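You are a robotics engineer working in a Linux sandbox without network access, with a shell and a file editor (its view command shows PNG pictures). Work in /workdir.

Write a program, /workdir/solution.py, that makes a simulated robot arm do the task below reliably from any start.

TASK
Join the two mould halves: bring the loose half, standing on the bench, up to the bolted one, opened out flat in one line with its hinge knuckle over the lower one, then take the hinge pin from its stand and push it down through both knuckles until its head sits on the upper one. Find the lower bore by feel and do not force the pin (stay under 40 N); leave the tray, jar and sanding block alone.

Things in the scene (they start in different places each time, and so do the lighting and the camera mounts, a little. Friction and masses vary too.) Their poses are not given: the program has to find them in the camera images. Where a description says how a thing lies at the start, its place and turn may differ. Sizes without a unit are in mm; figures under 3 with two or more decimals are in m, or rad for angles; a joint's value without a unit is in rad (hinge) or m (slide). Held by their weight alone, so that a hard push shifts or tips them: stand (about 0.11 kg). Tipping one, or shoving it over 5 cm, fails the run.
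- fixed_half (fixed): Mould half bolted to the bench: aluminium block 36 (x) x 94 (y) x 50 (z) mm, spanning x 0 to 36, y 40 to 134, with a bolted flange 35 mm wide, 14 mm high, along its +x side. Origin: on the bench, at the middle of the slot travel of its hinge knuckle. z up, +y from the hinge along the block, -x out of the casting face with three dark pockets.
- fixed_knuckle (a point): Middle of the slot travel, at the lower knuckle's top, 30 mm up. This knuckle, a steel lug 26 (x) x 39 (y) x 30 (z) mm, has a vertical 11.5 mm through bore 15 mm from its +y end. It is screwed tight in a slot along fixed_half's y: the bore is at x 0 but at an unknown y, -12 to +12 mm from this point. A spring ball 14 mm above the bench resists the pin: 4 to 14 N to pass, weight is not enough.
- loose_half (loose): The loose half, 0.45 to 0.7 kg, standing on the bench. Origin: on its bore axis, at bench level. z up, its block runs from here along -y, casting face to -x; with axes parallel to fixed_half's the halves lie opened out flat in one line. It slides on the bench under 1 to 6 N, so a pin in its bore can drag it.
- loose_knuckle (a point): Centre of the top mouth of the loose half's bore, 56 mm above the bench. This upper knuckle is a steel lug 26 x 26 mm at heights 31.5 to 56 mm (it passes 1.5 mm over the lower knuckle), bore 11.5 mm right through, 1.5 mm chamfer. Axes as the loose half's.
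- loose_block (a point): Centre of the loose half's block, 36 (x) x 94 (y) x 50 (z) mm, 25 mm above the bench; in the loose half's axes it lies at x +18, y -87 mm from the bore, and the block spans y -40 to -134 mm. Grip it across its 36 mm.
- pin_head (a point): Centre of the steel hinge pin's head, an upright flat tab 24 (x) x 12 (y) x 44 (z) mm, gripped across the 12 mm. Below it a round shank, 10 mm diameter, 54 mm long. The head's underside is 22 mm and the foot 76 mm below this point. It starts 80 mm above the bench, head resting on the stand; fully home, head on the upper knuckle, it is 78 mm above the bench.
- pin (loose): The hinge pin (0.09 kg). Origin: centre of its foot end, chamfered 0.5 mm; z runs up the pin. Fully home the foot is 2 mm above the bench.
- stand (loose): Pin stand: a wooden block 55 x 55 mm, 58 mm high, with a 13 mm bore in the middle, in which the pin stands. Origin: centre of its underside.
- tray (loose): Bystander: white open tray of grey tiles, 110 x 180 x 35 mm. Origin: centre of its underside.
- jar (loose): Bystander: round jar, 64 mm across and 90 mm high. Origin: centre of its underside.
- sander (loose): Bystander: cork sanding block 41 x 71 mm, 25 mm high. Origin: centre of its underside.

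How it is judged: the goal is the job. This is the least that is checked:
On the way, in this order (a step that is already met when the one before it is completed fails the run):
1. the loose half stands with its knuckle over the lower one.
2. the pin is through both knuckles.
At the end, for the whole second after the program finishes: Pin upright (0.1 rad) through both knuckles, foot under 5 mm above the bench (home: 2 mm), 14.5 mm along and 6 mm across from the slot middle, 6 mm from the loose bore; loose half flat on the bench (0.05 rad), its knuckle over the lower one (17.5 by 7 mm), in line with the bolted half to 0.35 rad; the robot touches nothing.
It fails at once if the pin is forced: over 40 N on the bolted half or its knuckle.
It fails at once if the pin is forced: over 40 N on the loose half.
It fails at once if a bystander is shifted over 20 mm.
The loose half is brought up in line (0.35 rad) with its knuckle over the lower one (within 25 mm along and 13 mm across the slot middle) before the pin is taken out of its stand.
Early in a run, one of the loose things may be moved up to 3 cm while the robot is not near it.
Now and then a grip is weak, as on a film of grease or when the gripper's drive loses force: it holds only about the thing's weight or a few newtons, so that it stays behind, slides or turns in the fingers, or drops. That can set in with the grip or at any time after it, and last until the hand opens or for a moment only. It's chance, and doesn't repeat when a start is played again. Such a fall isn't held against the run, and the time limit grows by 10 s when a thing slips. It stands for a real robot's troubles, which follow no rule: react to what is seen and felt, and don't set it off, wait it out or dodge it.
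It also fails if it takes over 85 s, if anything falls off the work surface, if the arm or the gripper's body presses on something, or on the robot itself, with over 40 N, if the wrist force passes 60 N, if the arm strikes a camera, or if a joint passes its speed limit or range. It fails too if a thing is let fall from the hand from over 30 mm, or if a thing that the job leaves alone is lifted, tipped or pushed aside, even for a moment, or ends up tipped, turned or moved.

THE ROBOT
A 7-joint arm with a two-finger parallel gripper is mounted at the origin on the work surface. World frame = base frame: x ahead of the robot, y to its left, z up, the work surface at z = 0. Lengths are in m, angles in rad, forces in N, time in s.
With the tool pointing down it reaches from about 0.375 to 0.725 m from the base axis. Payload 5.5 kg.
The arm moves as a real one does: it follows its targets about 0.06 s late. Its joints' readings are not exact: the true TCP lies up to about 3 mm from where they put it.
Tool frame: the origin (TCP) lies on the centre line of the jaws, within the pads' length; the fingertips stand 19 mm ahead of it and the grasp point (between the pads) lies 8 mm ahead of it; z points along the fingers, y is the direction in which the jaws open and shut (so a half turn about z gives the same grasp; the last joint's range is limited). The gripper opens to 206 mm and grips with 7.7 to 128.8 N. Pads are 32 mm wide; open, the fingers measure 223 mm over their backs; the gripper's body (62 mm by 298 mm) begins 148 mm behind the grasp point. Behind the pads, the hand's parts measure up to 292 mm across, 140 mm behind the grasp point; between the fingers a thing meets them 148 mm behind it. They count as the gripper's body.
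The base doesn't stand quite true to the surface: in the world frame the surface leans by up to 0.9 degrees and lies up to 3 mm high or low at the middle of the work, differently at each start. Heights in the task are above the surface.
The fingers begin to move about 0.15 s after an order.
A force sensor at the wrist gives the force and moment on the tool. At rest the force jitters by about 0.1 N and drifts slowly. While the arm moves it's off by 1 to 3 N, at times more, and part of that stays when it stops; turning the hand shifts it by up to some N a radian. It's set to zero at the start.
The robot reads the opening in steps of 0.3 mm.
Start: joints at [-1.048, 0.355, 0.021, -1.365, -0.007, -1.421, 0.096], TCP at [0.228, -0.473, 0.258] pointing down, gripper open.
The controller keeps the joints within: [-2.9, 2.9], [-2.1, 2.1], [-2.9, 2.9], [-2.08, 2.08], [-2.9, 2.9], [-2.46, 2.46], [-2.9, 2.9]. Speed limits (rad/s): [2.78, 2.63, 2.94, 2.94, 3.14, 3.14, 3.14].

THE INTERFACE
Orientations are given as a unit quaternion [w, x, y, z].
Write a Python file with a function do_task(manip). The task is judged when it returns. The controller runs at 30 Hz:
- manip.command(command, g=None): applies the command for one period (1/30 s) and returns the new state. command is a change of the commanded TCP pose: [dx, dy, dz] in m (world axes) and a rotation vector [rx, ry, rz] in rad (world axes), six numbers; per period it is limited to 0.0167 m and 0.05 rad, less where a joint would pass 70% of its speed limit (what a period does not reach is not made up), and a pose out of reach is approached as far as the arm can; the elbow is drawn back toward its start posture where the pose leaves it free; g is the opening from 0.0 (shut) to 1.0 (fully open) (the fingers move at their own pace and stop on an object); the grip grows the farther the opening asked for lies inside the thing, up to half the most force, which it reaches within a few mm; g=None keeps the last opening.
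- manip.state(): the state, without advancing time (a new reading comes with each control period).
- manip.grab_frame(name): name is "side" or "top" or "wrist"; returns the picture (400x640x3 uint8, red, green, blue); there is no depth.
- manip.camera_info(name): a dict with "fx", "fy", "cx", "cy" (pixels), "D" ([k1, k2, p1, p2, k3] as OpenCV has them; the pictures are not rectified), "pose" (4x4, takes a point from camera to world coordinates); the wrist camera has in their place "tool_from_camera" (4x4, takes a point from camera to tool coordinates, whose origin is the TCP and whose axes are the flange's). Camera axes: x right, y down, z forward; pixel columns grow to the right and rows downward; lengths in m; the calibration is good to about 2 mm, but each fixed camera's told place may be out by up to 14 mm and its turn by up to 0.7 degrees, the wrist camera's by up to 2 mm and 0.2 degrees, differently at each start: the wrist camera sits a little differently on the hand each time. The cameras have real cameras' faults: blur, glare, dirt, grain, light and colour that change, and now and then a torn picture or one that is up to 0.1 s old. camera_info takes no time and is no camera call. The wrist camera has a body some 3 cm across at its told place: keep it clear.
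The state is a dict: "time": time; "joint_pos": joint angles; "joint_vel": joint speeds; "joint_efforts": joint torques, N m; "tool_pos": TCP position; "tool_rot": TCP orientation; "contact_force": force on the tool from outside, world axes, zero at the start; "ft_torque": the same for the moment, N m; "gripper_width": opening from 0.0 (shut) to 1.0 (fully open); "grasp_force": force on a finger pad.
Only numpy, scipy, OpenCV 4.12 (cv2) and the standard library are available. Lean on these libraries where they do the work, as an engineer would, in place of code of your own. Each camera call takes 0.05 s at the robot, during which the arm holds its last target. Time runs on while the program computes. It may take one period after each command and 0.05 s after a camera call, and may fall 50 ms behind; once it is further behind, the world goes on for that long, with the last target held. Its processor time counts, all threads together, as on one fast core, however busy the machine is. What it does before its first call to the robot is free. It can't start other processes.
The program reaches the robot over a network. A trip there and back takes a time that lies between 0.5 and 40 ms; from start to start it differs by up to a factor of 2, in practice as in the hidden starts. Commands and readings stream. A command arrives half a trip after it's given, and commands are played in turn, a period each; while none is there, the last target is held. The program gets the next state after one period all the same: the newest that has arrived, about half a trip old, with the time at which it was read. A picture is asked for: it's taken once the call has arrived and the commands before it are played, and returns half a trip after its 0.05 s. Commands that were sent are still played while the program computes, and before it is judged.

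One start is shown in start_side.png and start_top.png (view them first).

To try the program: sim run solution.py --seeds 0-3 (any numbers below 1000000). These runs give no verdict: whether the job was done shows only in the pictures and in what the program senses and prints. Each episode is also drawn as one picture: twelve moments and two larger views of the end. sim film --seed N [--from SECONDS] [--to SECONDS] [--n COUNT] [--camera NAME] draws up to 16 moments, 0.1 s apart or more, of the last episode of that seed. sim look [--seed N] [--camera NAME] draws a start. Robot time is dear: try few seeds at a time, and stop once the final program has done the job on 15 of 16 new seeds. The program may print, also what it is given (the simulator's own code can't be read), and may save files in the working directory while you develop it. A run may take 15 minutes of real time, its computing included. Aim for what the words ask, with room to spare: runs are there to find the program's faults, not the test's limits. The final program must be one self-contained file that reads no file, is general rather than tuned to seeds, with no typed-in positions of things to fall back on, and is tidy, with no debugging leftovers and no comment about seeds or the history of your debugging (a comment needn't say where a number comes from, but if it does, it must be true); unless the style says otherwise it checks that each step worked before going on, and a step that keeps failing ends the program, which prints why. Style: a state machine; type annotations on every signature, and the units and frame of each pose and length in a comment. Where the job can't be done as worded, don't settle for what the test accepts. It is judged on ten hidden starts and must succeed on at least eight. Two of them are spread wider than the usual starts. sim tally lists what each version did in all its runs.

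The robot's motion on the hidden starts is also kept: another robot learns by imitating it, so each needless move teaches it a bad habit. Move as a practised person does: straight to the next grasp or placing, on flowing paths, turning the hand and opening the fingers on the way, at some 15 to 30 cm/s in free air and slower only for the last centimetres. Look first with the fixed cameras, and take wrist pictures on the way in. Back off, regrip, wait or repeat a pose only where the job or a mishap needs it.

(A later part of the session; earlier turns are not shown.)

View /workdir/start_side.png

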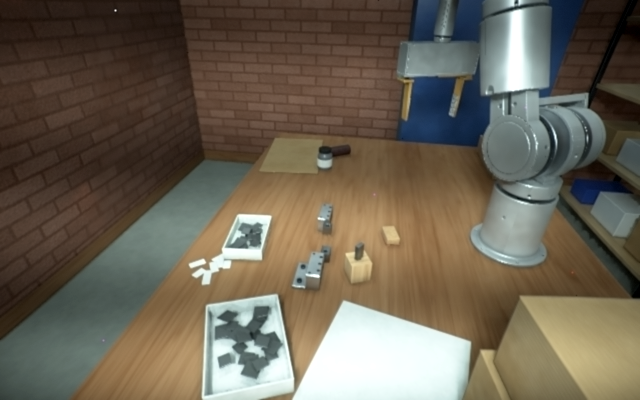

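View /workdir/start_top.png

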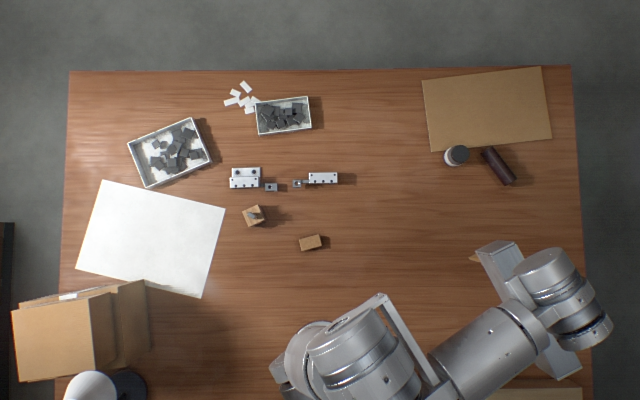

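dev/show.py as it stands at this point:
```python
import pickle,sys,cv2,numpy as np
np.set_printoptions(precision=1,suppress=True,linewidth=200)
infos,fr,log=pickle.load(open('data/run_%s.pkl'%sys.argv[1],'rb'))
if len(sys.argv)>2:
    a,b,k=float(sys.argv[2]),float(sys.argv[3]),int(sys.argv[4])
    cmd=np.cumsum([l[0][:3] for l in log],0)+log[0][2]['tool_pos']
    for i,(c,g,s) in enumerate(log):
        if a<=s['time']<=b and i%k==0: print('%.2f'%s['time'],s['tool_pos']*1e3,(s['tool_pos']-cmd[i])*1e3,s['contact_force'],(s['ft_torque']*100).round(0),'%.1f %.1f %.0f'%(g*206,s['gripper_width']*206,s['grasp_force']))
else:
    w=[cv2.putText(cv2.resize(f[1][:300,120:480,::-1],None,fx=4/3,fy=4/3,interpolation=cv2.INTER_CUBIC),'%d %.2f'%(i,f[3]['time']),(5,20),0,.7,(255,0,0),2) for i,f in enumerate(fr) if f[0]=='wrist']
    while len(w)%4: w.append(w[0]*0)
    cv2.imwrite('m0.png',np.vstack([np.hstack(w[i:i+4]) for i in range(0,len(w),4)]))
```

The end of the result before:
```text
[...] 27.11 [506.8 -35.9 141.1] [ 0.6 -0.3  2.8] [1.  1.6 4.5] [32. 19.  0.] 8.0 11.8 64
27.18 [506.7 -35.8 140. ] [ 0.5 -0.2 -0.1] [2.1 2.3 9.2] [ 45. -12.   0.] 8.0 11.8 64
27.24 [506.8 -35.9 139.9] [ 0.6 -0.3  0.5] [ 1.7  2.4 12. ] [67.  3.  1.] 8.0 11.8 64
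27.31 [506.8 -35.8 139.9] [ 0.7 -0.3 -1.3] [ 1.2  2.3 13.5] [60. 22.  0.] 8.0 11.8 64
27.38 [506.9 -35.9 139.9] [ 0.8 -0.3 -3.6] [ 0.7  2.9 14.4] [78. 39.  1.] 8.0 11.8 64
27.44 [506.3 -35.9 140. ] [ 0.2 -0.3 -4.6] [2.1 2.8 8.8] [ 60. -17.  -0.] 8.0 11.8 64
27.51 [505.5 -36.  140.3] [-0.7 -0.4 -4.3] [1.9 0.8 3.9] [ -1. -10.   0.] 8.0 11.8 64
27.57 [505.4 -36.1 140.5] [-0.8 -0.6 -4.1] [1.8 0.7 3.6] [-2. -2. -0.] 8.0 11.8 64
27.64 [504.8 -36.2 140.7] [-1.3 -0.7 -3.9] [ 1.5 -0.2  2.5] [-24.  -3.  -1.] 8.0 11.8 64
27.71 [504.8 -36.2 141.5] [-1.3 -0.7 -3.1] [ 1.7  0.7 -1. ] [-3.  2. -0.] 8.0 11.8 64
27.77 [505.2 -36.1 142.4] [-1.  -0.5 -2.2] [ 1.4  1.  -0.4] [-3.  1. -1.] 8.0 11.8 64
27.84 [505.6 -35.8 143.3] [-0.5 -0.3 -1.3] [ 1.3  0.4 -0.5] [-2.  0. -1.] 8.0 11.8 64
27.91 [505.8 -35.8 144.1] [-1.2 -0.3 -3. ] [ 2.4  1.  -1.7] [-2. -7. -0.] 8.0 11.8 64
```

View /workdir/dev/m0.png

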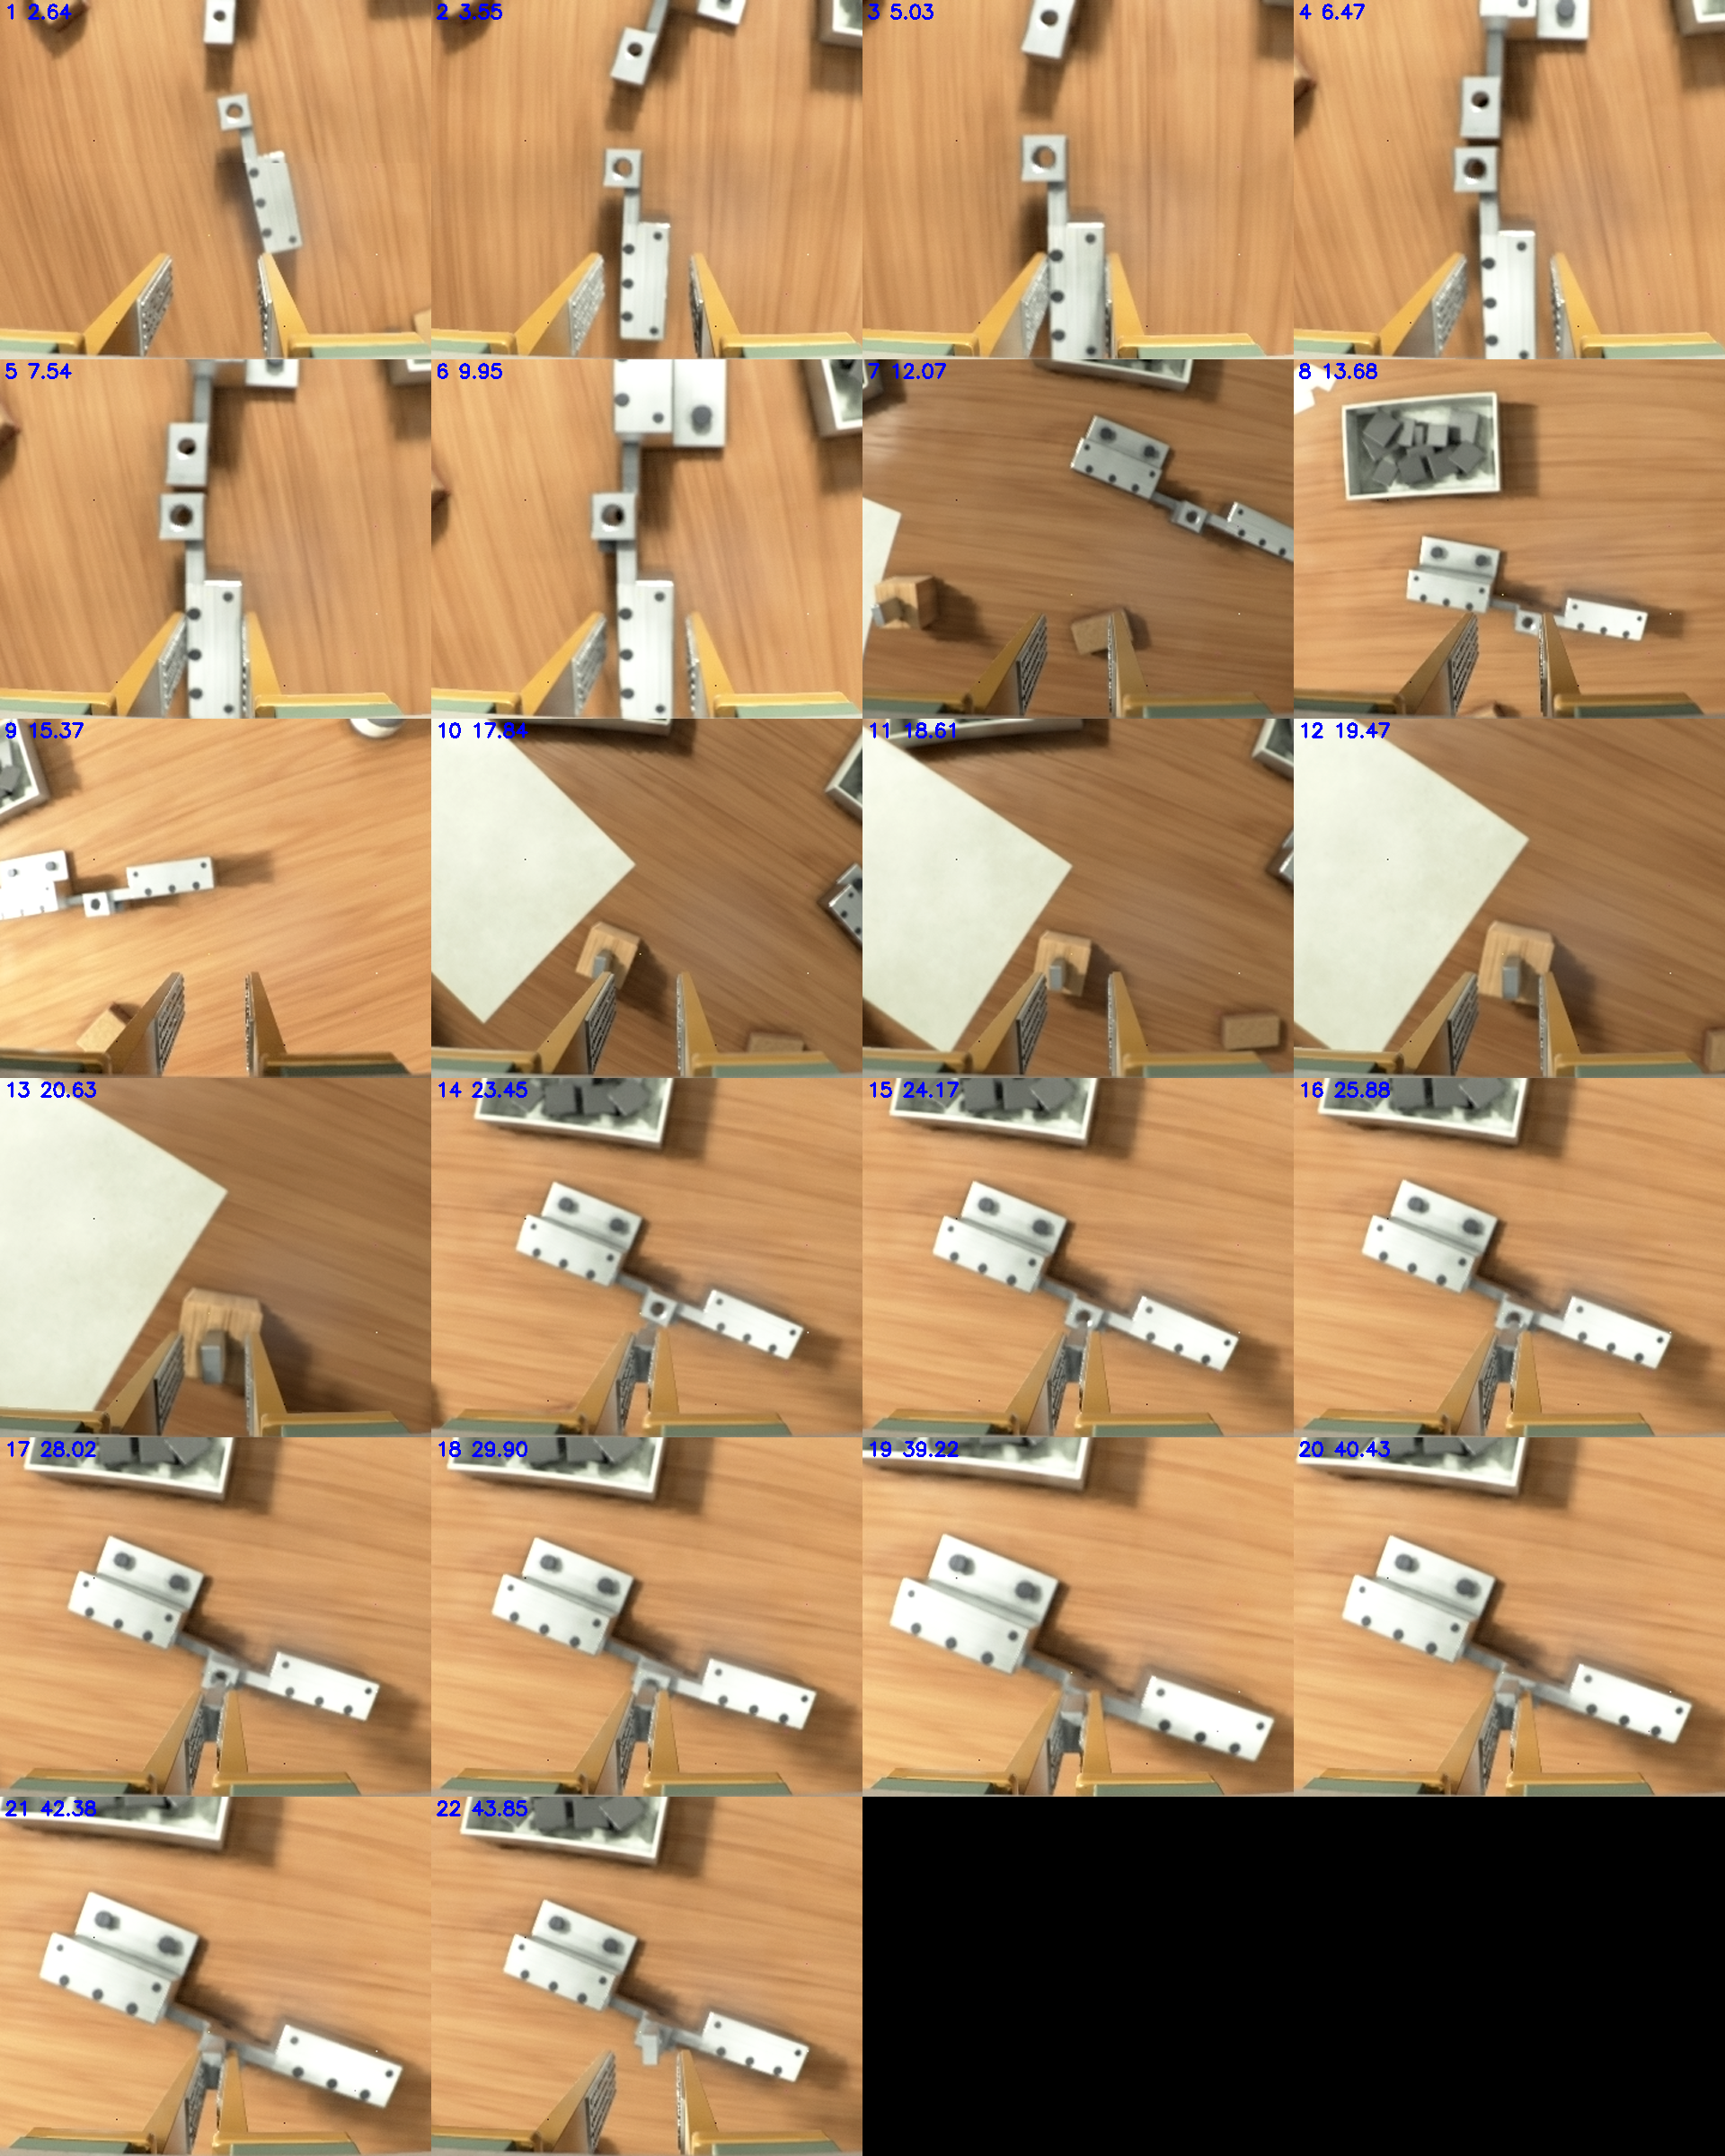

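```bash
cd /workdir/dev && cat ov.py inhand.py; python3 ov.py rise 08aa81b; ls -t *.png | head -3
```

```text
import sys;sys.path.insert(0,'/workdir')
from util import *
import solution as S
SH={'L':S.LOOSE,'F':S.FIXED,'lug':S.LOWER_LUG,'tab':S.TAB,'stand':S.STAND,'?':S.FIXED}
def events(k): return pickle.load(open('/workdir/dev/data/ev_%s.pkl'%k,'rb'))
def mkview(I,fr,i,R,c,clear=None):
    T=np.eye(4);T[:3,:3]=R;T[:3,3]=c;v=S.View(fr[i][1],I[fr[i][0]],T)
    if clear is not None: v.clear=clear
    return v
def crop(im,v,items,c,h,size=320,txt=''):
    k=size/2/h;x0,y0=c[0]-h,c[1]-h
    o=cv2.warpAffine(im[...,::-1].copy(),np.array([[k,0,-x0*k],[0,k,-y0*k]],float),(size,size),flags=cv2.INTER_CUBIC)
    for sh,p in items:
        for u in v.project(p.to_world(sh.points)): cv2.circle(o,tuple(np.int32(np.round((u-[x0,y0])*k))),1 if k>3 else 0,(0,0,255),-1)
    return cv2.putText(o,txt,(3,15),0,.5,(255,0,0),2)
def sheet(w,n=6,name='m0.png'):
    while len(w)%n: w.append(w[0]*0)
    cv2.imwrite('/workdir/dev/'+name,np.vstack([np.hstack(w[i:i+n]) for i in range(0,len(w),n)]))
if __name__=='__main__':
    w=[]
    for k in sys.argv[2:]:
        I,fr,log=load(k)
        for e in events(k):
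            if sys.argv[1]=='tab' and e[0]=='fit' and e[2][0][0]=='tab':
                v=mkview(I,fr,e[1],e[3],e[4]);p=S.Pose(**e[2][0][2]);w.append(crop(fr[e[1]][1],v,[(S.TAB,p)],v.project(p.to_world(S.TAB.points)).mean(0),45,txt='%s %d %.2f'%(k,e[1],p.score)))
            if sys.argv[1]=='rise' and e[0]=='rise':
                v=mkview(I,fr,e[1],e[6],e[7]);p=S.Pose(**e[2]);p=S.replace(p,pos=p.pos+S.UP*(e[5] or 0));w.append(crop(fr[e[1]][1],v,[(S.TAB_ENDS,p)],(297,232),40,txt='%s %d %s'%(k,e[1],e[5] and round(e[5]*1e3))))
    sheet(w)
from replay import *
for k in sys.argv[1:]:
    I,fr,log=load(k);ev=events(k);i=[e for e in ev if e[0]=='fit' and e[2][0][0]=='tab'][-1]
    v,a=view(I,fr[i[1]]);t,=v.fit([(S.TAB,S.search_pin(v,i[2][0][2]['pos'],np.full(2,.006),.001)[0])],.0001)
    foot=S.turned(t.pos-a.pictured[:3],-a.pictured[3]);o=[]
    for f in fr[i[1]+1:]:
        v,a=view(I,f);h=a.pictured
        if a.width<.013: o.append(S.pin_rise(v,S.Pose(h[:3]+S.turned(foot,h[3]),h[3]),-.03,.04))
    print(k,foot*1e3,[x and round(x*1e3,1) for x in o])
m0.png
m1.png
```

View /workdir/dev/m0.png

```bash
cd /workdir/dev && python3 show.py 08aa81b 36.4 42.6 3; python3 -c "
import pickle,numpy as np
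I,_,_=pickle.load(open('data/run_08aa81b.pkl','rb'));print(np.round(I['wrist']['tool_from_camera'],3),I['wrist']['fx'],I['wrist']['cx'],I['wrist']['cy'])"
```

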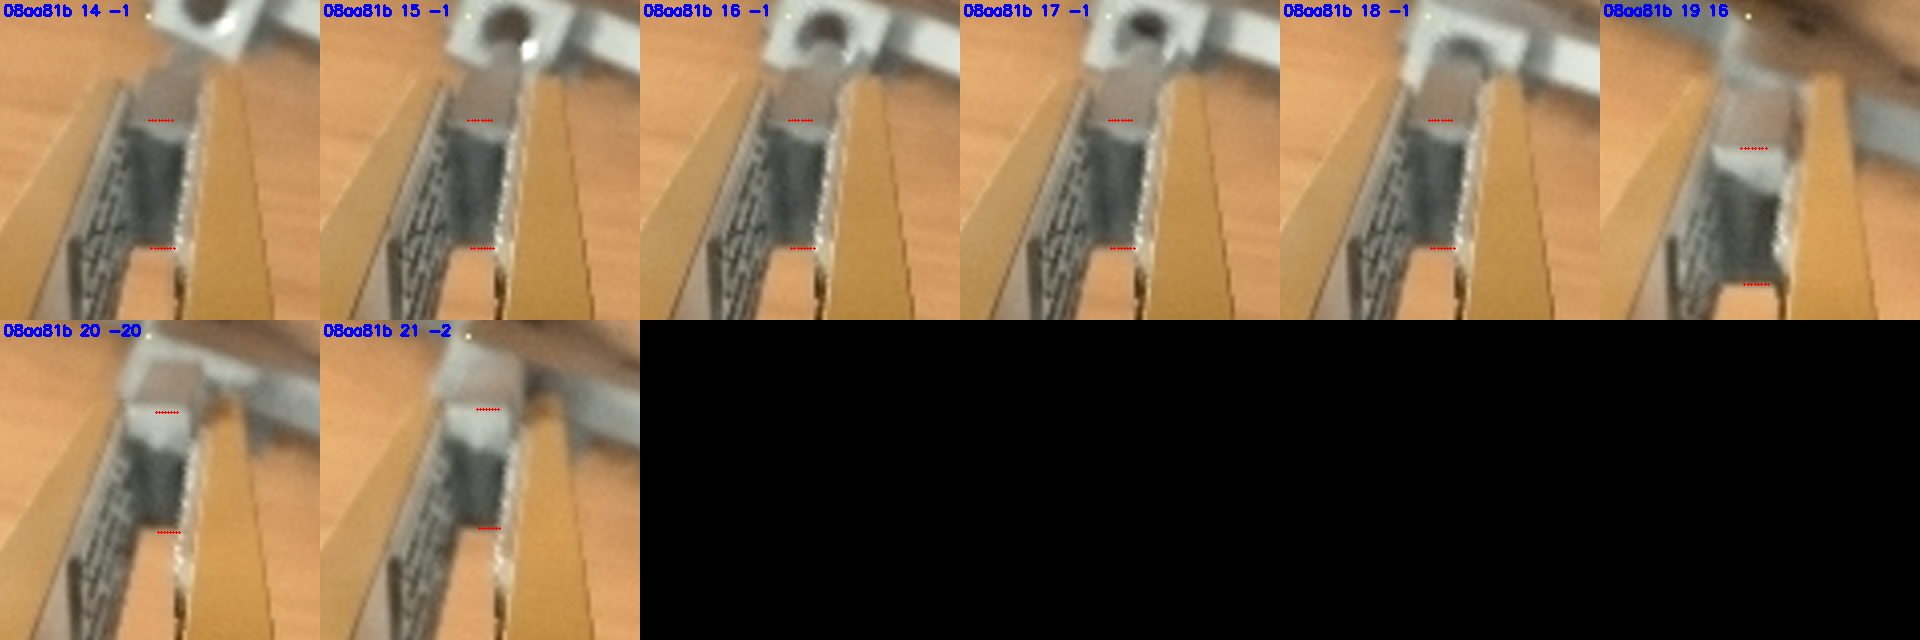

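```text
36.43 [512.7 -34.3 108.4] [0.5 0.  1.7] [ 1.8  0.9 -0.9] [-3.  0.  1.] 8.0 11.8 64
36.53 [512.6 -34.6 106.8] [ 0.4 -0.3  2. ] [ 1.9  1.1 -0.6] [-1.  2. -0.] 12.3 11.8 64
36.63 [512.6 -35.1 104.9] [ 0.3 -0.8  2.4] [ 2.4  1.3 -0.3] [ 19. -17.   0.] 12.3 11.8 64
36.73 [512.6 -35.3 102.5] [ 0.3 -1.   2.5] [1.8 1.1 1.6] [13. -1. -0.] 12.3 12.3 1
36.83 [512.4 -35.1 100. ] [ 0.2 -0.8  2.3] [ 2.   0.4 -0.4] [-2.  0. -0.] 12.3 12.3 0
36.93 [512.3 -34.9  97.5] [ 0.1 -0.6  2.2] [1.4 0.7 0.1] [-4.  1. -1.] 12.3 12.3 0
37.03 [512.3 -34.8  95.1] [ 0.  -0.6  1.8] [ 1.8  0.6 -0.3] [-5.  0.  0.] 12.3 12.3 0
37.13 [512.2 -34.8  93.2] [-0.  -0.5  1.4] [1.5 0.8 0.1] [-5. -0.  0.] 12.3 12.3 0
37.23 [512.3 -34.7  91.8] [ 0.  -0.4  1.2] [1.6 0.7 0.2] [-6.  1.  1.] 12.3 12.3 0
37.33 [512.4 -34.7  90.8] [ 0.1 -0.4  1.1] [1.9 0.7 0.3] [-6.  1.  1.] 12.3 12.3 0
37.43 [512.5 -34.7  90. ] [ 0.2 -0.4  1.2] [2.  1.  0.6] [-6.  1.  1.] 12.3 12.3 0
37.53 [512.5 -34.7  89.1] [ 0.3 -0.4  1.2] [1.7 0.7 0.1] [-5. -0. -0.] 12.3 12.3 0
37.63 [512.5 -34.7  88.2] [ 0.2 -0.4  1.2] [2.  0.8 0.2] [-6. -0. -1.] 12.3 12.3 0
37.73 [512.4 -34.7  87.2] [ 0.2 -0.4  1.1] [1.6 0.4 0.2] [-6.  0.  1.] 12.3 12.3 0
37.83 [512.4 -34.6  86.3] [ 0.1 -0.4  1.1] [1.2 1.  0.4] [-4.  1.  0.] 12.3 12.3 0
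37.93 [512.4 -34.6  85.4] [ 0.1 -0.4  1.1] [1.4 0.8 0.1] [-5.  1. -1.] 12.3 12.3 0
38.03 [512.4 -34.6  84.5] [ 0.1 -0.4  1.1] [1.4 0.6 0.5] [-4.  1. -0.] 12.3 12.3 0
38.13 [512.4 -34.6  83.6] [ 0.1 -0.4  1.1] [1.6 0.6 0.1] [-4.  0. -0.] 12.3 12.3 0
38.23 [512.4 -34.6  82.7] [ 0.1 -0.3  1.1] [1.3 1.1 0.1] [-4.  0.  0.] 12.3 12.3 0
38.33 [512.4 -34.6  81.8] [ 0.1 -0.4  1.1] [1.8 1.1 0.1] [-4.  0. -0.] 12.3 12.3 0
38.43 [512.4 -34.6  80.9] [ 0.1 -0.4  1.1] [1.5 0.7 0.2] [-3.  1. -0.] 12.3 12.3 0
38.53 [512.4 -34.6  80. ] [ 0.1 -0.4  1.1] [1.4 1.2 0.3] [-4.  1.  0.] 12.3 12.3 0
38.63 [512.4 -34.6  79.1] [ 0.1 -0.3  1.1] [1.9 0.7 0.7] [-4.  1.  0.] 12.3 12.3 0
38.73 [512.4 -34.6  78.2] [ 0.1 -0.3  1.1] [ 1.7  0.4 -0. ] [-3.  0.  0.] 12.3 12.3 0
38.83 [512.4 -34.6  77.3] [ 0.1 -0.4  1.1] [1.7 1.  0.4] [-4.  1.  0.] 12.3 12.3 0
38.93 [512.4 -34.6  76.4] [ 0.1 -0.4  1.1] [1.9 0.9 0.4] [-4.  0. -0.] 12.3 12.3 0
39.03 [512.4 -34.6  75.5] [ 0.1 -0.4  1.1] [1.8 0.7 0.1] [-4.  0.  1.] 12.3 12.3 0
39.13 [512.4 -34.6  74.6] [ 0.1 -0.4  0.5] [1.7 0.7 0.2] [-3.  1. -0.] 40.0 12.3 0
39.32 [512.2 -34.6  74.2] [-0.1 -0.4  0.1] [1.7 0.8 0.4] [-0.  1.  0.] 40.0 16.6 0
39.42 [512.2 -34.7  74.2] [-0.1 -0.4  0. ] [1.8 0.9 0.2] [-2.  0.  0.] 40.0 35.0 0
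39.52 [512.2 -34.7  74.2] [ 0.1 -0.4 -1.1] [1.7 0.9 0.1] [-3.  1. -0.] 40.0 39.3 0
39.62 [512.1 -34.7  74.2] [ 0.7 -0.5 -5.3] [1.8 0.9 0.2] [-3. -2. -1.] 40.0 39.9 0
39.72 [508.6 -34.7  76.2] [ -1.7  -0.4 -10.5] [ 0.6  1.1 -1. ] [-2.  4.  1.] 40.0 39.9 0
39.82 [506.6 -34.5  84.3] [ -2.5  -0.3 -10.1] [ 1.5  1.3 -0.6] [-3.  7. -0.] 40.0 40.1 0
39.92 [508.5 -34.1  95. ] [ 0.2  0.1 -4.9] [0.8 0.2 0.7] [-3. -0. -0.] 40.0 40.1 0
40.02 [509.9 -33.8 102.4] [2.  0.4 0.2] [1.9 1.  1.6] [-2. -1. -1.] 8.0 40.1 0
40.12 [509.5 -33.7 104.1] [1.5 0.5 1.7] [ 1.6  1.  -0.1] [-3.  4. -1.] 8.0 40.1 0
40.22 [509.3 -33.7 104.1] [1.4 0.5 1.8] [ 1.4  0.6 -0.2] [-5.  3. -1.] 8.0 25.9 0
40.32 [509.3 -33.7 104.1] [1.4 0.4 1.8] [ 3.8 -1.  -0.4] [-56. -72.  -1.] 8.0 11.8 64
40.50 [509.3 -33.9 104.1] [1.4 0.3 2.3] [ 3.5  0.8 -0.9] [-11. -63.  -0.] 8.0 11.8 64
40.60 [509.3 -34.  104.1] [1.4 0.2 2.6] [3.  1.1 0.6] [  1. -54.  -1.] 8.0 11.8 64
40.70 [509.1 -34.2 103.6] [ 1.2 -0.   2.3] [4.7 1.  1. ] [   2. -105.   -0.] 8.0 11.8 64
40.80 [508.9 -34.3 103.1] [ 1.  -0.1  2.3] [6.5 0.9 1.4] [   8. -187.    0.] 8.0 11.8 64
40.90 [508.8 -34.4 102.4] [ 0.8 -0.2  2.3] [8.6 1.2 2. ] [  12. -257.   -1.] 8.0 11.8 64
41.00 [508.8 -34.4 101.7] [ 0.8 -0.2  2.3] [8.4 1.4 2.1] [  17. -254.   -0.] 8.0 11.8 64
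41.10 [508.8 -34.4 100.9] [ 0.8 -0.2  2.3] [8.7 1.3 2.2] [  21. -256.   -0.] 8.0 11.8 64
41.20 [508.8 -34.5 100.2] [ 0.8 -0.3  2.3] [8.7 1.5 1.9] [  25. -254.   -1.] 8.0 11.8 64
41.30 [508.8 -34.5  99.4] [ 0.9 -0.3  2.3] [8.5 1.4 1.9] [  30. -254.   -0.] 8.0 11.8 64
41.40 [508.8 -34.5  98.7] [ 0.8 -0.3  2.3] [8.7 1.8 1.7] [  34. -253.   -0.] 8.0 11.8 64
41.50 [508.8 -34.5  98. ] [ 0.9 -0.3  2.3] [8.4 2.  2.1] [  38. -253.   -2.] 8.0 11.8 64
41.60 [508.8 -34.5  97.2] [ 0.9 -0.4  2.3] [8.6 1.9 2. ] [  44. -252.    1.] 8.0 11.8 64
41.70 [508.8 -34.6  96.5] [ 0.9 -0.4  2.3] [8.2 1.9 1.9] [  47. -252.    1.] 8.0 11.8 64
41.80 [508.8 -34.6  95.8] [ 0.9 -0.4  2.3] [8.  2.3 1.7] [  53. -251.    0.] 8.0 11.8 64
41.90 [508.8 -34.6  95. ] [ 0.9 -0.4  2.3] [8.2 2.4 1.8] [  56. -249.   -0.] 8.0 11.8 64
42.00 [508.8 -34.7  94.3] [ 0.9 -0.5  2.3] [8.2 2.8 1.9] [  61. -248.   -0.] 8.0 11.8 64
42.10 [508.8 -34.7  93.6] [ 0.9 -0.5  2.3] [8.3 2.9 2. ] [  64. -248.    0.] 8.0 11.8 64
42.20 [508.8 -34.7  92.8] [ 0.9 -0.5  2.3] [8.3 2.7 1.8] [  70. -246.    1.] 8.0 11.8 64
42.30 [508.9 -34.7  92.2] [ 0.9 -0.5  0.6] [7.3 3.5 7.1] [  95. -224.    3.] 40.0 11.8 64
42.48 [508.6 -34.8  92. ] [ 0.7 -0.6  0.4] [ 0.9  0.3 -0.8] [-8. 11.  0.] 40.0 14.7 0
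42.58 [508.3 -34.8  91.9] [ 0.4 -0.6  0.3] [2.  0.4 0.4] [-5. -0. -0.] 40.0 33.7 0
[[-0.001 -0.977 -0.212  0.079]
 [ 1.    -0.001  0.     0.017]
 [-0.    -0.212  0.977 -0.238]
 [ 0.     0.     0.     1.   ]] 342.52 319.5 199.5
```

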